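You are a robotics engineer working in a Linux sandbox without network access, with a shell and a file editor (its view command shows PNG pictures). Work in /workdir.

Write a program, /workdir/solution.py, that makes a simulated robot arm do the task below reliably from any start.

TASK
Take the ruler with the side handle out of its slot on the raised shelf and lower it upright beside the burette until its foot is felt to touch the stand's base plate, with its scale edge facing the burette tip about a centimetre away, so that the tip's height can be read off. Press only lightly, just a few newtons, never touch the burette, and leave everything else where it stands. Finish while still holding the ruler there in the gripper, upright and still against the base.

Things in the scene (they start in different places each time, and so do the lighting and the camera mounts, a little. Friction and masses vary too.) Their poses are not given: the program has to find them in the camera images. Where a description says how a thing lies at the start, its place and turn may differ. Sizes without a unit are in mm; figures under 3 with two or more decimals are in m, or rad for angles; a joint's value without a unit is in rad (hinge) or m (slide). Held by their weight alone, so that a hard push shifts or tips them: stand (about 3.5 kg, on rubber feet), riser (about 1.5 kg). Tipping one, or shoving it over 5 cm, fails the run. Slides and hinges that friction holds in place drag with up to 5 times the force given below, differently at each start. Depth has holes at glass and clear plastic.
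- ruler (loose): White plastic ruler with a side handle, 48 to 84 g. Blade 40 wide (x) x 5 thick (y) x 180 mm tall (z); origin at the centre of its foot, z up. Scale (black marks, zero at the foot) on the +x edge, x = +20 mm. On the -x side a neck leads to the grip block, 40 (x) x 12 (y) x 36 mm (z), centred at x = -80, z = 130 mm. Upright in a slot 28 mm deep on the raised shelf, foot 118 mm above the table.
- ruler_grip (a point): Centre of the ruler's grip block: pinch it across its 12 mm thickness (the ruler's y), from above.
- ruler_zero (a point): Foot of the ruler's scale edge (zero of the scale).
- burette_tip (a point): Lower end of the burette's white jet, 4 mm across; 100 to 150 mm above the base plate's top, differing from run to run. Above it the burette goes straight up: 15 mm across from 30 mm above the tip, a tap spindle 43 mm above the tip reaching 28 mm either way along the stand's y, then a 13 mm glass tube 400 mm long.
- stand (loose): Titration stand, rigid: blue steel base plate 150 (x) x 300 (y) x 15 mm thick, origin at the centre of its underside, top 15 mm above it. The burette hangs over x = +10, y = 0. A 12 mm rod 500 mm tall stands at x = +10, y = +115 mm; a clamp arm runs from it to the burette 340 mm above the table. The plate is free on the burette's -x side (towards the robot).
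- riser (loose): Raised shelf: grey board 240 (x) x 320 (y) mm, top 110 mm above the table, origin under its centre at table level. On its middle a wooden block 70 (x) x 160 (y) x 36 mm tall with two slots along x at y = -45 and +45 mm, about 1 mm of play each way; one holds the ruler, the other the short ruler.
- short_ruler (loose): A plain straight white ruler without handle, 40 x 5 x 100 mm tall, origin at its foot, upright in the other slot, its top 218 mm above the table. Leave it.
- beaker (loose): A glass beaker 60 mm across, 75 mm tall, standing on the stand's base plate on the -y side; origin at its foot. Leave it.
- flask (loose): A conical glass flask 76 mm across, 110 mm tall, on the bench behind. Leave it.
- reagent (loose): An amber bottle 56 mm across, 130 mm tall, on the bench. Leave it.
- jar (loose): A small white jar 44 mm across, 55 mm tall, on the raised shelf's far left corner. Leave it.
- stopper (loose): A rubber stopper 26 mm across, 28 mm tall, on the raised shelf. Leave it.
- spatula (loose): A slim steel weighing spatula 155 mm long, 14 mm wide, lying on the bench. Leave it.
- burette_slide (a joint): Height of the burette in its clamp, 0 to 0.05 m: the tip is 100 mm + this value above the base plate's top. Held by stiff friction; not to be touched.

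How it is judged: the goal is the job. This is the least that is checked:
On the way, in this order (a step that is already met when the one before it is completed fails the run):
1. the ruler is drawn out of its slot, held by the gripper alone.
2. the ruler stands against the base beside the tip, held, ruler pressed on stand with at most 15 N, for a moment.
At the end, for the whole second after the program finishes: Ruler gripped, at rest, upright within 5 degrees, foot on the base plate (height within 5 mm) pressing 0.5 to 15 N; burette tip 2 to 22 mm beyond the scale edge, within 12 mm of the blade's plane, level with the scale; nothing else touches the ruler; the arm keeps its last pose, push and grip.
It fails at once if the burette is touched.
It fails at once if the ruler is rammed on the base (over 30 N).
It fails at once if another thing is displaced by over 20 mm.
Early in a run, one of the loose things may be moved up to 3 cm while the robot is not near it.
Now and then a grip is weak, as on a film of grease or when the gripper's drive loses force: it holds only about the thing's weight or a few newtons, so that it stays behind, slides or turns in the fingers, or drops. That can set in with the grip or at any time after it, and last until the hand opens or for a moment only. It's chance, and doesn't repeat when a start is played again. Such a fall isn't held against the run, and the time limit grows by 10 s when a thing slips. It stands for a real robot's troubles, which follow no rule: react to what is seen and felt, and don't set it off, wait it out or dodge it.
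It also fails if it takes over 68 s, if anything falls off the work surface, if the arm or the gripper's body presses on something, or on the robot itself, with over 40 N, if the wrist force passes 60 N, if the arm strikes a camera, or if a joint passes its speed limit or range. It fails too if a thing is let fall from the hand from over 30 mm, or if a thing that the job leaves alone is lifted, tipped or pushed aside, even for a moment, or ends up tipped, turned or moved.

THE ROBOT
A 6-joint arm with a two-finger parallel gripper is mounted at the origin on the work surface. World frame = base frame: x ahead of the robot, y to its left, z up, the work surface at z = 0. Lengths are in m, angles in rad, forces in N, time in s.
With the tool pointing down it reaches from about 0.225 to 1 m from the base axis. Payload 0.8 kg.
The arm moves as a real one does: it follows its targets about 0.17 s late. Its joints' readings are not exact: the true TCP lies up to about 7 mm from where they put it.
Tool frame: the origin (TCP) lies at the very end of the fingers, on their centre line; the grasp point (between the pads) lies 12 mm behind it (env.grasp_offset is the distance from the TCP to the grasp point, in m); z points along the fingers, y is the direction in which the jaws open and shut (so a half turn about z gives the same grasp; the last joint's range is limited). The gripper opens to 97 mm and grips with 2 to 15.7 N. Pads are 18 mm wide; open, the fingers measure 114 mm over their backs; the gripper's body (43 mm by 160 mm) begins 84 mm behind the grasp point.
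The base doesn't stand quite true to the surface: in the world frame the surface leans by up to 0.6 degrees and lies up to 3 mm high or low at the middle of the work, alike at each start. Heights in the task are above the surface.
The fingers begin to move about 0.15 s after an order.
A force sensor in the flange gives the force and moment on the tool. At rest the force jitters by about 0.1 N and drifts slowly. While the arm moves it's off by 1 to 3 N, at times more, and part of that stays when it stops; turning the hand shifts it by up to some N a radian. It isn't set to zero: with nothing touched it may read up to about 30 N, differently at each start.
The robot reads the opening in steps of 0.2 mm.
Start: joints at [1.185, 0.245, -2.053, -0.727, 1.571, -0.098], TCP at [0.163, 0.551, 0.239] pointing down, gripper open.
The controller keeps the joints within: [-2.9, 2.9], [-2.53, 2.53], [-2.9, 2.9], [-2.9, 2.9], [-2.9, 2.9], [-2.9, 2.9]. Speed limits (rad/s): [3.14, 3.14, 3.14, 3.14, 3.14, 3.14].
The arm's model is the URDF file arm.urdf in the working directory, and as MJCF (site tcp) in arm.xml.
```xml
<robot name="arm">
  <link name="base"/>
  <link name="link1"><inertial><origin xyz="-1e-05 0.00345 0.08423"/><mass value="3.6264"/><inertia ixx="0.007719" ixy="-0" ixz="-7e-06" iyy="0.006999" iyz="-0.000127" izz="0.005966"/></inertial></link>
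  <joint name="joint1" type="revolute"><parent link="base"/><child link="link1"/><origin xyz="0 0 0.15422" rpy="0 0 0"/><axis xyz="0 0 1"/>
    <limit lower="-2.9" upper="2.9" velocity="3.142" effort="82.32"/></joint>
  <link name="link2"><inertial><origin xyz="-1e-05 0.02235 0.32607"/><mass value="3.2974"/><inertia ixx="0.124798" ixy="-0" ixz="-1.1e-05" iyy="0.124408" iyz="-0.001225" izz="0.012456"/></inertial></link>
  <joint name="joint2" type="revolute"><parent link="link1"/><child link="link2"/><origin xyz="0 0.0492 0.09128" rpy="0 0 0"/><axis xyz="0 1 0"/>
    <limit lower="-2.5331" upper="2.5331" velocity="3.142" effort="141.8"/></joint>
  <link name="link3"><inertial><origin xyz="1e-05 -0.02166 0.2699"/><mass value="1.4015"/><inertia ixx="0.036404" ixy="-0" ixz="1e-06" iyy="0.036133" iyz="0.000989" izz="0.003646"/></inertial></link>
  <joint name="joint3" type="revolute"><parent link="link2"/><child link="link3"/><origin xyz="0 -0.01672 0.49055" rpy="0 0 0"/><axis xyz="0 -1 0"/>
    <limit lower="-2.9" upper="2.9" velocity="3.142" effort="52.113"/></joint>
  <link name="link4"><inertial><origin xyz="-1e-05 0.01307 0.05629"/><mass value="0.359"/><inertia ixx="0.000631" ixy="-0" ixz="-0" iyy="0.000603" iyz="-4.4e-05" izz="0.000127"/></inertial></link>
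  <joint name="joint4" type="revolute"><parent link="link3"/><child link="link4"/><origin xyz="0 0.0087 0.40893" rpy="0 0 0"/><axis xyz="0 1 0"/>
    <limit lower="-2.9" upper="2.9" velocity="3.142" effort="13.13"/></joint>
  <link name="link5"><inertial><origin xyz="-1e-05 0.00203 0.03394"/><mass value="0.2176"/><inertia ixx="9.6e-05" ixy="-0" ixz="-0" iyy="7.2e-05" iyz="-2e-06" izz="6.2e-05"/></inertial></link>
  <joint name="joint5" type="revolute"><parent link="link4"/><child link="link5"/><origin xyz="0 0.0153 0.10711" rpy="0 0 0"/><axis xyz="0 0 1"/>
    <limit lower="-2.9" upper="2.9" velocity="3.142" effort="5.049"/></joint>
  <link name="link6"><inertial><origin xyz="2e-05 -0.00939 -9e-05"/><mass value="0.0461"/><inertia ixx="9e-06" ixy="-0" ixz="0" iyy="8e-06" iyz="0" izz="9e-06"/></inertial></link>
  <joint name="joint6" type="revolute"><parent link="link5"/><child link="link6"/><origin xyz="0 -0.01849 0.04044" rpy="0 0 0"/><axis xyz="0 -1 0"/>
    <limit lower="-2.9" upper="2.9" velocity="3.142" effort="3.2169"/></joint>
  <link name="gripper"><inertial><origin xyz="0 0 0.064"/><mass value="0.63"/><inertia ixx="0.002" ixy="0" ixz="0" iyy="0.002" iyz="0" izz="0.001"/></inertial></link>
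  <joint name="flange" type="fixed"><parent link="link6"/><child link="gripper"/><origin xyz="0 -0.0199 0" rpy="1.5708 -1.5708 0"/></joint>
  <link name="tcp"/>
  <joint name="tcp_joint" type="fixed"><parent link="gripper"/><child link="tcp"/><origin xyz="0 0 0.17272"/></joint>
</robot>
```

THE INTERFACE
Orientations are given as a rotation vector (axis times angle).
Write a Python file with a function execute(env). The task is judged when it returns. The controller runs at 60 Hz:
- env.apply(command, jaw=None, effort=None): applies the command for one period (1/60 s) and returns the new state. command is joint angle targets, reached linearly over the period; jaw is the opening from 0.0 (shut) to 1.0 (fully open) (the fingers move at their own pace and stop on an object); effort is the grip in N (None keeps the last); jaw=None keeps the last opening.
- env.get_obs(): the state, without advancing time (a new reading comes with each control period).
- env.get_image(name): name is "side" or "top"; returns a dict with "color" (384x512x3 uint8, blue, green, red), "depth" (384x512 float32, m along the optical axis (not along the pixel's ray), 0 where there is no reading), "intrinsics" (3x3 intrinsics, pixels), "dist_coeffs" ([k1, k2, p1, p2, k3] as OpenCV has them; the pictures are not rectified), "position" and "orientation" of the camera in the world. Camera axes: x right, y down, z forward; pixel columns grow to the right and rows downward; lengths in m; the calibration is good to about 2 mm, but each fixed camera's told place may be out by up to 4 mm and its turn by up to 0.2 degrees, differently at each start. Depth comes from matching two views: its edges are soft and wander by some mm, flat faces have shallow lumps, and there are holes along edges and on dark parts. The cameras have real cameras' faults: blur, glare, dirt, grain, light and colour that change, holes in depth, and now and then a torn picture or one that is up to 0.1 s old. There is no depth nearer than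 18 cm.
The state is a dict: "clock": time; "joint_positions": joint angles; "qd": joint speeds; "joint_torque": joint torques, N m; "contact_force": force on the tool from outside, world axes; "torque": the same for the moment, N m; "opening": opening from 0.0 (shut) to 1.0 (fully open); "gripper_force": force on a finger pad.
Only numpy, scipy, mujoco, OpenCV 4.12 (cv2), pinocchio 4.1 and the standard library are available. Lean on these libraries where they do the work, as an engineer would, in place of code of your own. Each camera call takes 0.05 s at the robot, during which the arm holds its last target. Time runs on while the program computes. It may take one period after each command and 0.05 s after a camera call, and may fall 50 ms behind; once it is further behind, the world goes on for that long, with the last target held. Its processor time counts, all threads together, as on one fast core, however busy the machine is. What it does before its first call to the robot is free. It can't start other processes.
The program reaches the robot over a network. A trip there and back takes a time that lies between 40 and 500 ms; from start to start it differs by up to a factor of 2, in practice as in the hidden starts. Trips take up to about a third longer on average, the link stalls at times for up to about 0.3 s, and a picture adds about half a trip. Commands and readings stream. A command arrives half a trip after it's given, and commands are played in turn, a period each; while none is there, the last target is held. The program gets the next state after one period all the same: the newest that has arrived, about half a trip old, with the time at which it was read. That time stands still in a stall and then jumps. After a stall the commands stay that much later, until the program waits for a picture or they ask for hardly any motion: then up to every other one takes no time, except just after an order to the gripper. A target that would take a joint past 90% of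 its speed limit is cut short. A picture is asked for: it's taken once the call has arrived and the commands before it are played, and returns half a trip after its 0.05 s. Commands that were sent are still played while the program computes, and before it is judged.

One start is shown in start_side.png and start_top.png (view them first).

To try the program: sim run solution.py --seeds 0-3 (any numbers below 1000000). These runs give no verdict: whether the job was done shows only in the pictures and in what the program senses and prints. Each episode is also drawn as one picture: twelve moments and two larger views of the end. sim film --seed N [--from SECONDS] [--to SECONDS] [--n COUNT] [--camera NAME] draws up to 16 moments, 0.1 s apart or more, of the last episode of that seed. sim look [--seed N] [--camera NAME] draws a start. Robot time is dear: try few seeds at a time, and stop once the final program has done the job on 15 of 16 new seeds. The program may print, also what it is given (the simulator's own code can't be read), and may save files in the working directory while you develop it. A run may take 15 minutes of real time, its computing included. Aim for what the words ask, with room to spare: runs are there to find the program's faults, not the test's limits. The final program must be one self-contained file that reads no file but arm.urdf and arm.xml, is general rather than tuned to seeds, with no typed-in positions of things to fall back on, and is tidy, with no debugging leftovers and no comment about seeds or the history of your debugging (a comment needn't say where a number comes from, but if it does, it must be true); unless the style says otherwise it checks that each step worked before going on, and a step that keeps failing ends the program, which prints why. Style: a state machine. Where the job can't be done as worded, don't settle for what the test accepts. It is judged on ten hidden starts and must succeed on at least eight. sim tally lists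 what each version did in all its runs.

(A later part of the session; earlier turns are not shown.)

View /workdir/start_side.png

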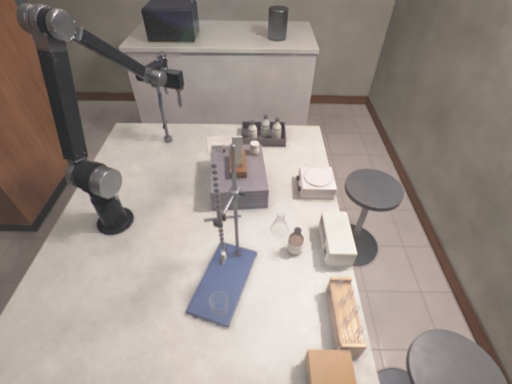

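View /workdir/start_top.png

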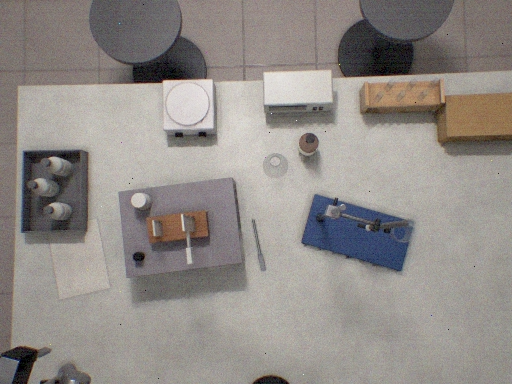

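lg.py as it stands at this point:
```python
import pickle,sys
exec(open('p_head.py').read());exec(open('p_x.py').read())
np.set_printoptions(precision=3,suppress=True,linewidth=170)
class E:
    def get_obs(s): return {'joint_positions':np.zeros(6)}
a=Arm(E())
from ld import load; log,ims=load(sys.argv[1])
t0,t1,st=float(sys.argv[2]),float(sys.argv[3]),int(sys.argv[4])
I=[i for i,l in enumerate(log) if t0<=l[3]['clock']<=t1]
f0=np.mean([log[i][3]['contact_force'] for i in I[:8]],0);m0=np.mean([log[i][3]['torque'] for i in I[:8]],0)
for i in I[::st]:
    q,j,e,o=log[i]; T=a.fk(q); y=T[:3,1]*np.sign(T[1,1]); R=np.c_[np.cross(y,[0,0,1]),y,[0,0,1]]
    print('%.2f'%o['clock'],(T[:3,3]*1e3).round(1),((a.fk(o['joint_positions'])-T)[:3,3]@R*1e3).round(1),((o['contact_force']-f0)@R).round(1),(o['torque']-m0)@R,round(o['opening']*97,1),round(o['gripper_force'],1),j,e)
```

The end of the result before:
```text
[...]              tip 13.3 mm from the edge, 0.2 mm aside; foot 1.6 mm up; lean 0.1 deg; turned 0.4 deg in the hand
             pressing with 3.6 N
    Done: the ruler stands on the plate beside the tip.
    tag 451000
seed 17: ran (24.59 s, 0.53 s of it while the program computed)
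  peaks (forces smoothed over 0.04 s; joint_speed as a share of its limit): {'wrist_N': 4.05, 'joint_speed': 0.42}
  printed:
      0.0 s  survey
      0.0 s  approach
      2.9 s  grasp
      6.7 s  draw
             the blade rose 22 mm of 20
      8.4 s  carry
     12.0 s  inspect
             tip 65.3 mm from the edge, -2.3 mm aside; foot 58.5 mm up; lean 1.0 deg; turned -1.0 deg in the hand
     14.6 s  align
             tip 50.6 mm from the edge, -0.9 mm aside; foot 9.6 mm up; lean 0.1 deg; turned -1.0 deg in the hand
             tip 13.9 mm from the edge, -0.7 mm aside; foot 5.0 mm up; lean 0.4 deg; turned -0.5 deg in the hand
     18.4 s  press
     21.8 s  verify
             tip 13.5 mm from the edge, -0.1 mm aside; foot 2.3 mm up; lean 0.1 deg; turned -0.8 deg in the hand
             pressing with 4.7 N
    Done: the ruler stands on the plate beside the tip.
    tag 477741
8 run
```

```bash
cd /workdir; python3 lg.py 446710 5.0 15.5 7; echo; python3 lg.py 470053 5 12 7; ls pics | tail -20; python3 -c "
import cv2,glob,numpy as np
r=[]
for s in range(10,18):
    im=cv2.imread(glob.glob('pics/film_*_%d.png'%s)[0]); r.append(cv2.resize(im[675+170:675+380,300:510],None,fx=2.3,fy=2.3,interpolation=cv2.INTER_CUBIC)); r.append(cv2.resize(im[675+170:675+380,770:980],None,fx=2.3,fy=2.3,interpolation=cv2.INTER_CUBIC))
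cv2.imwrite('pics/r1.png',np.vstack([np.hstack(r[i:i+4]) for i in range(0,16,4)]))"
```

View /workdir/pics/r1.png

```text
5.01 [409.7 138.  241.8] [ 3.7 -1.2 24.3] [ 0.  -0.4 -0.2] [-0.     0.001  0.006] 48.5 0.0 0.5 15.7
5.12 [409.7 138.  240.4] [ 3.5 -1.1 13.6] [0.4 0.6 0.3] [-0.001 -0.004 -0.004] 48.5 0.0 0.5 15.7
5.24 [409.7 138.  240.4] [ 2.2 -0.7  5.3] [ 0.8 -0.3 -0.3] [ 0.002 -0.    -0.006] 48.5 0.0 0.5 15.7
5.36 [409.7 138.  240.4] [ 1.2 -0.4  2. ] [ 0.5 -0.  -0.4] [-0.007 -0.003 -0.   ] 48.5 0.0 0.5 15.7
5.47 [409.7 138.  240.4] [ 0.8 -0.2  1.2] [ 0.4 -0.2 -0.1] [ 0.002 -0.006  0.001] 48.5 0.0 0.5 15.7
5.59 [409.7 138.  240.4] [ 0.5 -0.1  0.7] [ 0.4 -0.  -0.2] [ 0.002 -0.002 -0.003] 48.5 0.0 0.5 15.7
5.71 [409.7 138.  240.4] [ 0.3 -0.1  0.4] [ 0.5 -0.4 -0.2] [ 0.004 -0.002 -0.003] 48.5 0.0 0.5 15.7
5.83 [409.7 138.  240.4] [ 0.2 -0.   0.2] [ 0.6 -0.3 -0.1] [ 0.003  0.    -0.006] 48.5 0.0 0.0 3.0
5.94 [409.7 138.  240.4] [0.1 0.  0.1] [ 0.6 -0.5 -0. ] [ 0.004  0.001 -0.007] 48.5 0.0 0.0 3.0
6.06 [409.7 138.  240.4] [0.1 0.  0.1] [ 0.8 -0.3 -0. ] [ 0.002 -0.004 -0.003] 38.2 0.0 0.0 3.0
6.17 [409.7 138.  240.4] [0. 0. 0.] [ 0.7 -0.2 -0.1] [-0.005 -0.012 -0.006] 21.4 0.0 0.0 3.0
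6.29 [409.7 138.  240.4] [0. 0. 0.] [ 0.4 -0.4  0.2] [-0.052  0.017 -0.011] 12.1 3.0 0.0 3.0
6.41 [409.7 138.  240.4] [0. 0. 0.] [ 0.5 -0.4  0.3] [-0.05   0.001 -0.011] 12.1 3.0 0.0 3.0
6.53 [409.7 138.  240.4] [0. 0. 0.] [ 0.4 -0.2  0. ] [-0.047  0.001 -0.015] 12.1 3.0 0.0 15.7
6.64 [409.7 138.  240.4] [ 0. -0.  0.] [ 0.8 -0.6 -0.1] [-0.108 -0.013 -0.019] 12.0 15.7 0.0 15.7
6.76 [409.7 138.  240.4] [ 0. -0.  0.] [ 0.7 -0.4 -0. ] [-0.115 -0.01  -0.023] 12.0 15.7 0.0 15.7
6.88 [409.7 138.  240.4] [ 0. -0.  0.] [ 0.7 -0.4 -0. ] [-0.109 -0.016 -0.025] 12.0 15.7 0.0 15.7
6.99 [409.7 138.  240.6] [ 0.  -0.  -0.2] [ 0.8 -0.7 -0. ] [-0.109 -0.008 -0.023] 12.0 15.7 0.0 15.7
7.11 [409.7 138.  242.2] [ 0.  -0.  -1.8] [ 0.5 -0.6 -0.2] [-0.113 -0.022 -0.022] 12.0 15.7 0.0 15.7
7.22 [409.7 138.  245.6] [ 0.  -0.  -5.1] [ 0.5 -0.6 -0.1] [-0.108 -0.01  -0.025] 12.0 15.7 0.0 15.7
7.34 [409.8 138.  250.1] [ -0.7   0.1 -10. ] [ 0.2 -1.2  4.5] [-0.305 -0.068 -0.065] 12.0 15.7 0.0 15.7
7.46 [409.8 138.  254.7] [ -2.6   0.7 -14.2] [ 3.3 -2.2 -2.3] [-0.529 -0.693 -0.115] 12.0 15.7 0.0 15.7
7.58 [409.8 138.  258.3] [ -2.2   0.6 -12.4] [ 0.7 -1.1 -1.9] [-0.366 -0.058 -0.077] 12.0 15.7 0.0 15.7
7.69 [409.8 138.  260.1] [-1.6  0.4 -8.2] [ 0.6 -0.3 -1.3] [-0.216  0.065 -0.04 ] 12.0 15.7 0.0 15.7
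7.81 [409.8 138.  260.4] [-0.9  0.3 -3.9] [ 0.3 -0.6 -1.5] [-0.048  0.217 -0.011] 12.0 15.7 0.0 15.7
7.92 [409.8 138.  260.4] [-0.8  0.3 -1.8] [-0.4  0.  -1.6] [-0.015  0.331  0.   ] 12.0 15.7 0.0 15.7
8.04 [409.8 138.  260.4] [-0.7  0.2 -1. ] [-0.5 -0.  -1.7] [-0.015  0.42  -0.001] 12.0 15.7 0.0 15.7
8.61 [409.8 138.  260.4] [-0.1  0.1 -0.1] [-1.  -0.4 -1.9] [-0.057  0.472 -0.008] 12.0 15.7 0.0 15.7
8.72 [409.8 138.  262.2] [-0.1  0.1 -1.9] [-1.1 -0.3 -1.9] [-0.049  0.501 -0.006] 12.0 15.7 0.0 15.7
8.84 [409.9 138.  271.1] [ -0.2   0.1 -10.6] [-1.  -0.3 -2. ] [-0.054  0.449 -0.012] 12.0 15.7 0.0 15.7
8.96 [409.9 137.9 286.7] [ -0.2   0.1 -23.2] [-1.1 -0.4 -2.2] [-0.092  0.371 -0.009] 12.0 15.7 0.0 15.7
9.07 [410.  137.9 303.6] [  0.2   0.2 -30.7] [ 0.2 -0.3 -1.9] [-0.015  0.055 -0.006] 12.0 15.7 0.0 15.7
9.19 [410.1 137.8 315.8] [  0.8   0.1 -28.1] [ 0.4 -0.7 -1. ] [-0.008  0.047 -0.004] 12.0 15.7 0.0 15.7
9.31 [410.1 137.8 320.3] [  1.2   0.1 -16.8] [ 0.6  0.4 -1. ] [-0.009  0.05   0.001] 12.0 15.7 0.0 15.7
9.43 [409.4 137.5 320.4] [ 2.2  0.1 -5.4] [ 0.4  0.4 -1.1] [-0.002  0.044  0.002] 12.0 15.7 0.0 15.7
9.54 [399.  132.1 320.5] [13.2  0.3 -1.1] [ 0.5  0.  -1.7] [-0.004  0.047  0.   ] 12.0 15.7 0.0 15.7
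9.66 [377.  120.6 320.5] [36.1  0.9  1. ] [ 1.5 -0.5 -1.6] [-0.017 -0.025 -0.007] 12.0 15.7 0.0 15.7
9.78 [353.8 108.4 320.6] [51.2  1.   3.3] [ 1.5  0.2 -1.1] [ 0.008 -0.032  0.001] 12.0 15.7 0.0 15.7
9.89 [340.9  99.5 320.6] [44.   3.1  3.3] [-0.3 -0.1 -1.1] [-0.004  0.04   0.003] 12.0 15.7 0.0 15.7
10.01 [339.3  87.9 319.9] [27.8 13.   4.6] [ 0.8  0.4 -0.9] [0.01  0.085 0.002] 12.0 15.7 0.0 15.7
10.12 [339.6  64.7 318.6] [21.1 31.3  6. ] [ 0.9  0.8 -0.3] [0.032 0.059 0.003] 12.0 15.7 0.0 15.7
10.24 [339.9  28.8 316.6] [20.6 54.8  6.1] [ 1.3  1.1 -1. ] [0.039 0.042 0.005] 12.0 15.7 0.0 15.7
10.36 [340.4 -17.5 314. ] [18.2 79.1  7. ] [ 0.5  1.1 -1.2] [0.048 0.039 0.001] 12.0 15.7 0.0 15.7
10.47 [340.9 -70.3 311. ] [ 9.9 98.6  7.9] [ 0.8  2.3 -1.2] [0.045 0.043 0.003] 12.0 15.7 0.0 15.7
10.59 [ 341.4 -124.3  307.9] [ -3.1 108.6   9.5] [ 0.4  1.3 -0.8] [ 0.039  0.068 -0.003] 12.0 15.7 0.0 15.7
10.71 [ 341.9 -174.4  305.1] [-16.8 107.6   9. ] [-0.7  2.1 -1. ] [ 0.013  0.048 -0.018] 12.0 15.7 0.0 15.7
10.82 [ 342.4 -215.9  302.7] [-26.2  96.1   6. ] [-1.3  1.6 -0.7] [ 0.006  0.074 -0.031] 12.0 15.7 0.0 15.7
10.94 [ 342.7 -245.5  301. ] [-26.4  76.2   5.3] [ 0.3  1.5 -2. ] [-0.003  0.066 -0.05 ] 12.0 15.7 0.0 15.7
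11.06 [ 342.8 -262.1  299.4] [-21.   52.5   4.6] [-0.5  1.5 -0.8] [-0.012  0.063 -0.053] 12.0 15.7 0.0 15.7
11.18 [ 342.8 -267.8  288.2] [-13.1  29.6  13.8] [-1.3  2.  -0.9] [-0.013  0.071 -0.069] 12.0 15.7 0.0 15.7
11.29 [ 342.7 -268.1  262.7] [-5.9 12.8 36.1] [-0.3  2.3 -0.6] [ 0.003  0.08  -0.069] 12.0 15.7 0.0 15.7
11.41 [ 342.5 -268.   230.5] [ 1.5  3.3 59.8] [-1.   1.8  0.4] [ 0.018  0.048 -0.078] 12.0 15.7 0.0 15.7
11.53 [ 342.4 -267.9  204.4] [ 4.   0.2 63.2] [-1.3  1.8 -0.7] [ 0.048  0.088 -0.076] 12.0 15.7 0.0 15.7
11.64 [ 342.4 -267.9  192.7] [ 3.9 -0.3 45.2] [-0.2  2.  -0.8] [ 0.056  0.094 -0.077] 12.0 15.7 0.0 15.7
11.76 [ 342.3 -267.9  191.8] [ 3.  -0.2 21.5] [ 0.1  2.7 -1. ] [ 0.06   0.095 -0.073] 12.0 15.7 0.0 15.7
11.88 [ 342.3 -267.9  191.8] [ 2.4 -0.   8.8] [-0.6  1.9 -1. ] [ 0.064  0.094 -0.074] 12.0 15.7 0.0 15.7
11.99 [ 342.3 -267.9  191.8] [ 2.  -0.1  4.5] [-0.7  2.6 -0.5] [ 0.063  0.087 -0.076] 12.0 15.7 0.0 15.7
12.11 [ 342.3 -267.9  191.8] [ 1.3 -0.1  2.6] [-0.5  2.3 -0.3] [ 0.056  0.093 -0.076] 12.0 15.7 0.0 15.7
12.22 [ 342.3 -267.9  191.8] [ 0.8 -0.1  1.5] [-0.5  1.9 -0.3] [ 0.054  0.085 -0.079] 12.0 15.7 0.0 15.7
13.35 [ 342.3 -267.9  191.8] [-0. -0.  0.] [-0.4  2.1 -0.9] [ 0.057  0.091 -0.081] 12.0 15.7 0.0 15.7
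13.62 [ 342.6 -268.   191.1] [-0.3  0.   0.7] [-0.5  2.3 -0.9] [ 0.061  0.092 -0.078] 12.0 15.7 0.0 15.7
13.73 [ 343.9 -268.7  187.2] [-1.6  0.1  4.6] [-0.4  2.2 -0.6] [ 0.051  0.105 -0.081] 12.0 15.7 0.0 15.7
13.85 [ 346.4 -269.9  179.6] [-3.8  0.1 11.1] [-0.7  2.4 -0.9] [ 0.057  0.094 -0.078] 12.0 15.7 0.0 15.7
13.97 [ 349.8 -271.6  169.6] [-5.9  0.2 17.1] [-0.4  2.9 -0.7] [ 0.071  0.099 -0.075] 12.0 15.7 0.0 15.7
14.08 [ 353.2 -273.3  159.3] [-7.   0.2 20. ] [-1.3  2.4 -0.4] [ 0.059  0.095 -0.073] 12.0 15.7 0.0 15.7
14.20 [ 355.9 -274.7  151.3] [-6.7  0.1 18.6] [-1.   1.9 -0.7] [ 0.058  0.104 -0.072] 12.0 15.7 0.0 15.7
14.32 [ 357.4 -275.4  146.9] [-5.1 -0.  13.1] [-1.   2.2 -1.4] [ 0.058  0.107 -0.078] 12.0 15.7 0.0 15.7
14.43 [ 357.7 -275.6  145.8] [-3.  -0.1  6.1] [-1.4  1.9 -1.1] [ 0.058  0.113 -0.075] 12.0 15.7 0.0 15.7
14.55 [ 357.7 -275.6  145.8] [-1.5 -0.1  1.5] [-0.9  1.7 -0.9] [ 0.053  0.121 -0.075] 12.0 15.7 0.0 15.7
14.67 [ 357.7 -275.6  145.8] [-0.6 -0.1  0.3] [-1.2  2.2 -0.6] [ 0.059  0.116 -0.072] 12.0 15.7 0.0 15.7
14.78 [ 357.7 -275.6  145.8] [-0.1 -0.1  0.3] [-1.1  2.4 -0.7] [ 0.057  0.116 -0.068] 12.0 15.7 0.0 15.7
14.90 [ 357.7 -275.6  145.8] [ 0.  -0.1  0.3] [-1.2  2.4 -0.3] [ 0.05   0.116 -0.078] 12.0 15.7 0.0 15.7

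5.01 [448.4 215.2 236.2] [1.2 0.4 3.8] [-0.4 -0.2  0. ] [-0.001  0.003  0.002] 48.5 0.0 0.5 15.7
5.12 [448.4 215.2 236.2] [0.8 0.3 1.5] [0.1 0.1 0.3] [-0.007  0.003 -0.001] 48.5 0.0 0.5 15.7
5.24 [448.4 215.2 236.2] [0.5 0.2 0.9] [0.2 0.  0.2] [-0.004  0.001 -0.007] 48.5 0.0 0.5 15.7
5.36 [448.4 215.2 236.2] [0.3 0.1 0.6] [ 0.2 -0.  -0.1] [-0.006 -0.001 -0.007] 48.5 0.0 0.5 15.7
5.47 [448.4 215.2 236.2] [0.2 0.1 0.4] [ 0.1 -0.2 -0.1] [-0.002  0.002 -0.001] 48.5 0.0 0.5 15.7
5.59 [448.4 215.2 236.2] [0.1 0.1 0.2] [ 0.3 -0.1 -0.2] [-0.002 -0.004 -0.004] 48.5 0.0 0.0 3.0
5.71 [448.4 215.2 236.2] [0.  0.1 0.1] [ 0.4 -0.2 -0.2] [-0.002 -0.003 -0.008] 48.5 0.0 0.0 3.0
5.83 [448.4 215.2 236.2] [0.  0.1 0. ] [ 0.2 -0.4 -0.3] [-0.004 -0.001 -0.003] 38.2 0.0 0.0 3.0
5.94 [448.4 215.2 236.2] [0.  0.1 0. ] [ 0.3 -0.2 -0.1] [-0.005 -0.002 -0.002] 21.4 0.0 0.0 3.0
6.06 [448.4 215.2 236.2] [-0.   0.1  0. ] [ 0.3  0.1 -0. ] [ 0.077 -0.001  0.014] 12.1 3.0 0.0 3.0
6.17 [448.4 215.2 236.2] [0.  0.1 0. ] [ 0.4  0.1 -0. ] [ 0.061 -0.014  0.017] 12.1 3.0 0.0 3.0
6.29 [448.4 215.2 236.2] [-0.   0.1  0. ] [ 0.4  0.1 -0.1] [ 0.061 -0.015  0.017] 12.1 3.0 0.0 15.7
6.41 [448.4 215.2 236.2] [-0.   0.1  0. ] [0.2 0.7 0.2] [ 0.221 -0.01   0.077] 12.0 15.6 0.0 15.7
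6.53 [448.4 215.2 236.2] [-0.   0.1  0. ] [0.2 0.5 0. ] [ 0.217 -0.013  0.075] 12.0 15.6 0.0 15.7
6.64 [448.4 215.2 236.2] [-0.   0.1  0. ] [0.1 0.6 0.1] [ 0.221 -0.006  0.08 ] 12.0 15.6 0.0 15.7
6.76 [448.4 215.2 236.6] [-0.   0.2 -0.3] [ 0.6  1.2 -0.5] [ 0.355 -0.05   0.123] 12.0 15.7 0.0 15.7
6.88 [448.4 215.2 238.4] [-0.   0.2 -2.1] [ 0.4  1.2 -0.3] [ 0.357 -0.045  0.127] 12.0 15.7 0.0 15.7
6.99 [448.4 215.2 242. ] [-0.   0.2 -5.7] [ 0.1  1.  -0.5] [ 0.362 -0.051  0.125] 12.0 15.7 0.0 15.7
7.11 [448.4 215.2 246.6] [ -1.2  -0.1 -11.1] [-0.4  1.5  0.8] [0.41  0.041 0.135] 12.0 15.7 0.0 15.7
7.22 [448.4 215.2 251.1] [ -3.3  -0.7 -15.4] [ 1.1  1.8 -1.9] [ 0.52  -0.2    0.133] 12.1 15.7 0.0 15.7
7.34 [448.5 215.2 254.4] [ -2.3  -0.4 -12.4] [ 0.1  1.8 -1.4] [ 0.417 -0.117  0.146] 12.0 15.7 0.0 15.7
7.46 [448.5 215.2 256. ] [-1.  -0.1 -7.3] [ 0.3  1.4 -1.6] [ 0.369 -0.085  0.132] 12.0 15.7 0.0 15.7
7.58 [448.5 215.2 256.2] [-0.5  0.1 -3.2] [ 0.3  1.5 -1.8] [ 0.353 -0.085  0.124] 12.0 15.7 0.0 15.7
7.62 [448.5 215.2 256.2] [-0.4  0.1 -2. ] [-0.   1.5 -1.8] [ 0.344 -0.077  0.122] 12.0 15.7 0.0 15.7
7.81 [448.5 215.2 256.2] [-0.3  0.1 -0.5] [ 0.4  1.2 -2. ] [ 0.351 -0.077  0.12 ] 12.0 15.7 0.0 15.7
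8.39 [448.5 215.2 256.2] [-0.1  0.1 -0. ] [ 0.2  1.2 -1.9] [ 0.362 -0.085  0.126] 12.0 15.7 0.0 15.7
8.51 [448.5 215.2 258.8] [-0.1  0.1 -2.6] [ 0.4  1.2 -1.7] [ 0.362 -0.083  0.127] 12.0 15.7 0.0 15.7
8.62 [448.5 215.2 268.8] [ -0.2   0.1 -12.3] [ 0.5  1.2 -2.1] [ 0.369 -0.158  0.129] 12.0 15.7 0.0 15.7
8.74 [448.6 215.2 285. ] [ -0.3  -0.2 -24.9] [ 1.3  1.3 -2. ] [ 0.402 -0.172  0.132] 12.0 15.7 0.0 15.7
8.86 [448.6 215.1 301.6] [ -0.2  -1.  -31.7] [ 0.1 -0.2 -1.4] [-0.043 -0.01  -0.019] 12.0 15.7 0.0 15.7
8.97 [448.7 215.1 312.8] [  0.   -1.  -27.9] [ 0.4 -0.  -1.1] [-0.007  0.03  -0.003] 12.0 15.7 0.0 15.7
9.09 [448.7 215.1 316.2] [  0.4  -1.  -15.9] [ 0.   0.4 -1.4] [-0.012  0.027  0.003] 12.0 15.7 0.0 15.7
9.21 [447.1 215.  316.2] [ 2.2 -0.9 -5.2] [-0.1  0.  -0.8] [-0.01   0.035  0.001] 12.0 15.7 0.0 15.7
9.32 [433.3 214.2 316.3] [15.7 -1.  -1.4] [-0.1  0.1 -1. ] [-0.005  0.018  0.002] 12.0 15.7 0.0 15.7
9.44 [407.4 212.8 316.4] [40.  -1.3  1.5] [ 1.1  0.1 -0.9] [ 0.02  -0.023 -0.002] 12.0 15.7 0.0 15.7
9.56 [382.2 211.3 316.4] [52.  -1.8  2.9] [ 0.8  0.3 -0.9] [-0.013 -0.007  0.   ] 12.0 15.7 0.0 15.7
9.68 [370.1 206.9 316.5] [40.5  1.9  2.4] [ 1.3  0.2 -0.9] [-0.01   0.051 -0.005] 12.0 15.7 0.0 15.7
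9.79 [370.3 191.8 316.5] [19.7 16.3  3.1] [-0.3  0.2 -0.9] [ 0.012  0.08  -0.008] 12.0 15.7 0.0 15.7
9.91 [372.6 162.6 316.4] [ 6.9 41.6  3. ] [-1.1  1.3 -1.3] [0.056 0.079 0.004] 12.0 15.7 0.0 15.7
10.03 [376.  120.5 316.4] [ 2.7 69.3  1.7] [-0.3  1.  -1.5] [ 0.048  0.046 -0.003] 12.0 15.7 0.0 15.7
10.14 [380.   70.2 316.3] [ 3.8 91.5  1.4] [ 0.3  0.6 -0.6] [0.043 0.033 0.004] 12.0 15.7 0.0 15.7
10.26 [384.2  17.8 316.2] [  6.4 103.6   1.6] [-0.3  1.2 -0.7] [0.022 0.032 0.   ] 12.0 15.7 0.0 15.7
10.38 [388.  -29.9 316.2] [  8.8 103.2   1.8] [-0.5  1.1 -1. ] [-0.005  0.027 -0.004] 12.0 15.7 0.0 15.7
10.49 [391.  -67.2 316.1] [ 9.6 90.5  1.9] [ 0.3 -1.1 -0.9] [-0.037 -0.017 -0.006] 12.0 15.7 0.0 15.7
10.61 [393.2 -92.7 315.9] [ 5.3 71.3  1.4] [-0.3 -0.5 -0.1] [-0.058  0.034 -0.012] 12.0 15.7 0.0 15.7
10.72 [ 396.3 -116.4  314.2] [ 1.  59.7  1.4] [ 0.5  0.  -1.5] [-0.059  0.036 -0.011] 12.0 15.7 0.0 15.7
10.84 [ 401.1 -146.4  310.7] [-1.  62.   4.6] [ 0.5  0.9 -0.9] [-0.027  0.032 -0.015] 12.0 15.7 0.0 15.7
10.96 [ 407.4 -184.9  306. ] [-1.9 74.7  7.8] [ 0.2  0.7 -0.8] [ 0.006  0.029 -0.01 ] 12.0 15.7 0.0 15.7
11.07 [ 413.7 -223.6  301.4] [-1.7 82.8  9.6] [0.7 0.4 0.1] [ 0.012  0.031 -0.008] 12.0 15.7 0.0 15.7
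11.19 [ 418.5 -252.8  297.8] [-1.2 75.7  9.3] [ 0.4  0.  -0.8] [-0.015  0.022 -0.007] 12.0 15.7 0.0 15.7
11.31 [ 420.8 -267.1  289.6] [-0.9 53.9 13.1] [ 0.4 -0.7 -0.2] [-0.061  0.02  -0.013] 12.0 15.7 0.0 15.7
11.43 [ 421.1 -269.3  268.1] [-0.9 27.9 30.1] [ 0.3 -0.  -0. ] [-0.073  0.024 -0.01 ] 12.0 15.7 0.0 15.7
11.54 [ 421.  -269.3  236.7] [-0.1 11.3 52.4] [-1.3 -0.5 -0.7] [-0.006  0.067 -0.006] 12.0 15.7 0.0 15.7
11.66 [ 420.9 -269.3  207.4] [ 2.8  2.1 65.2] [0.1 0.1 0.5] [-0.036  0.013 -0.009] 12.0 15.7 0.0 15.7
11.78 [ 420.8 -269.2  190.8] [ 2.8  0.5 53. ] [-0.  -0.9 -0.8] [-0.002  0.025 -0.003] 12.0 15.7 0.0 15.7
11.89 [ 420.8 -269.2  187.8] [ 2.2  0.6 28.7] [ 0.3  0.4 -1. ] [-0.006  0.038 -0.002] 12.0 15.7 0.0 15.7
film_18_1.png
film_19_0.png
film_20_1.png
film_21_0.png
film_29_10.png
film_29_11.png
film_29_12.png
film_29_13.png
film_29_14.png
film_29_15.png
film_29_16.png
film_29_17.png
look_1.png
look_2.png
part_0_0.png
part_1_1.png
r1.png
r2.png
z_side.png
z_top.png
```

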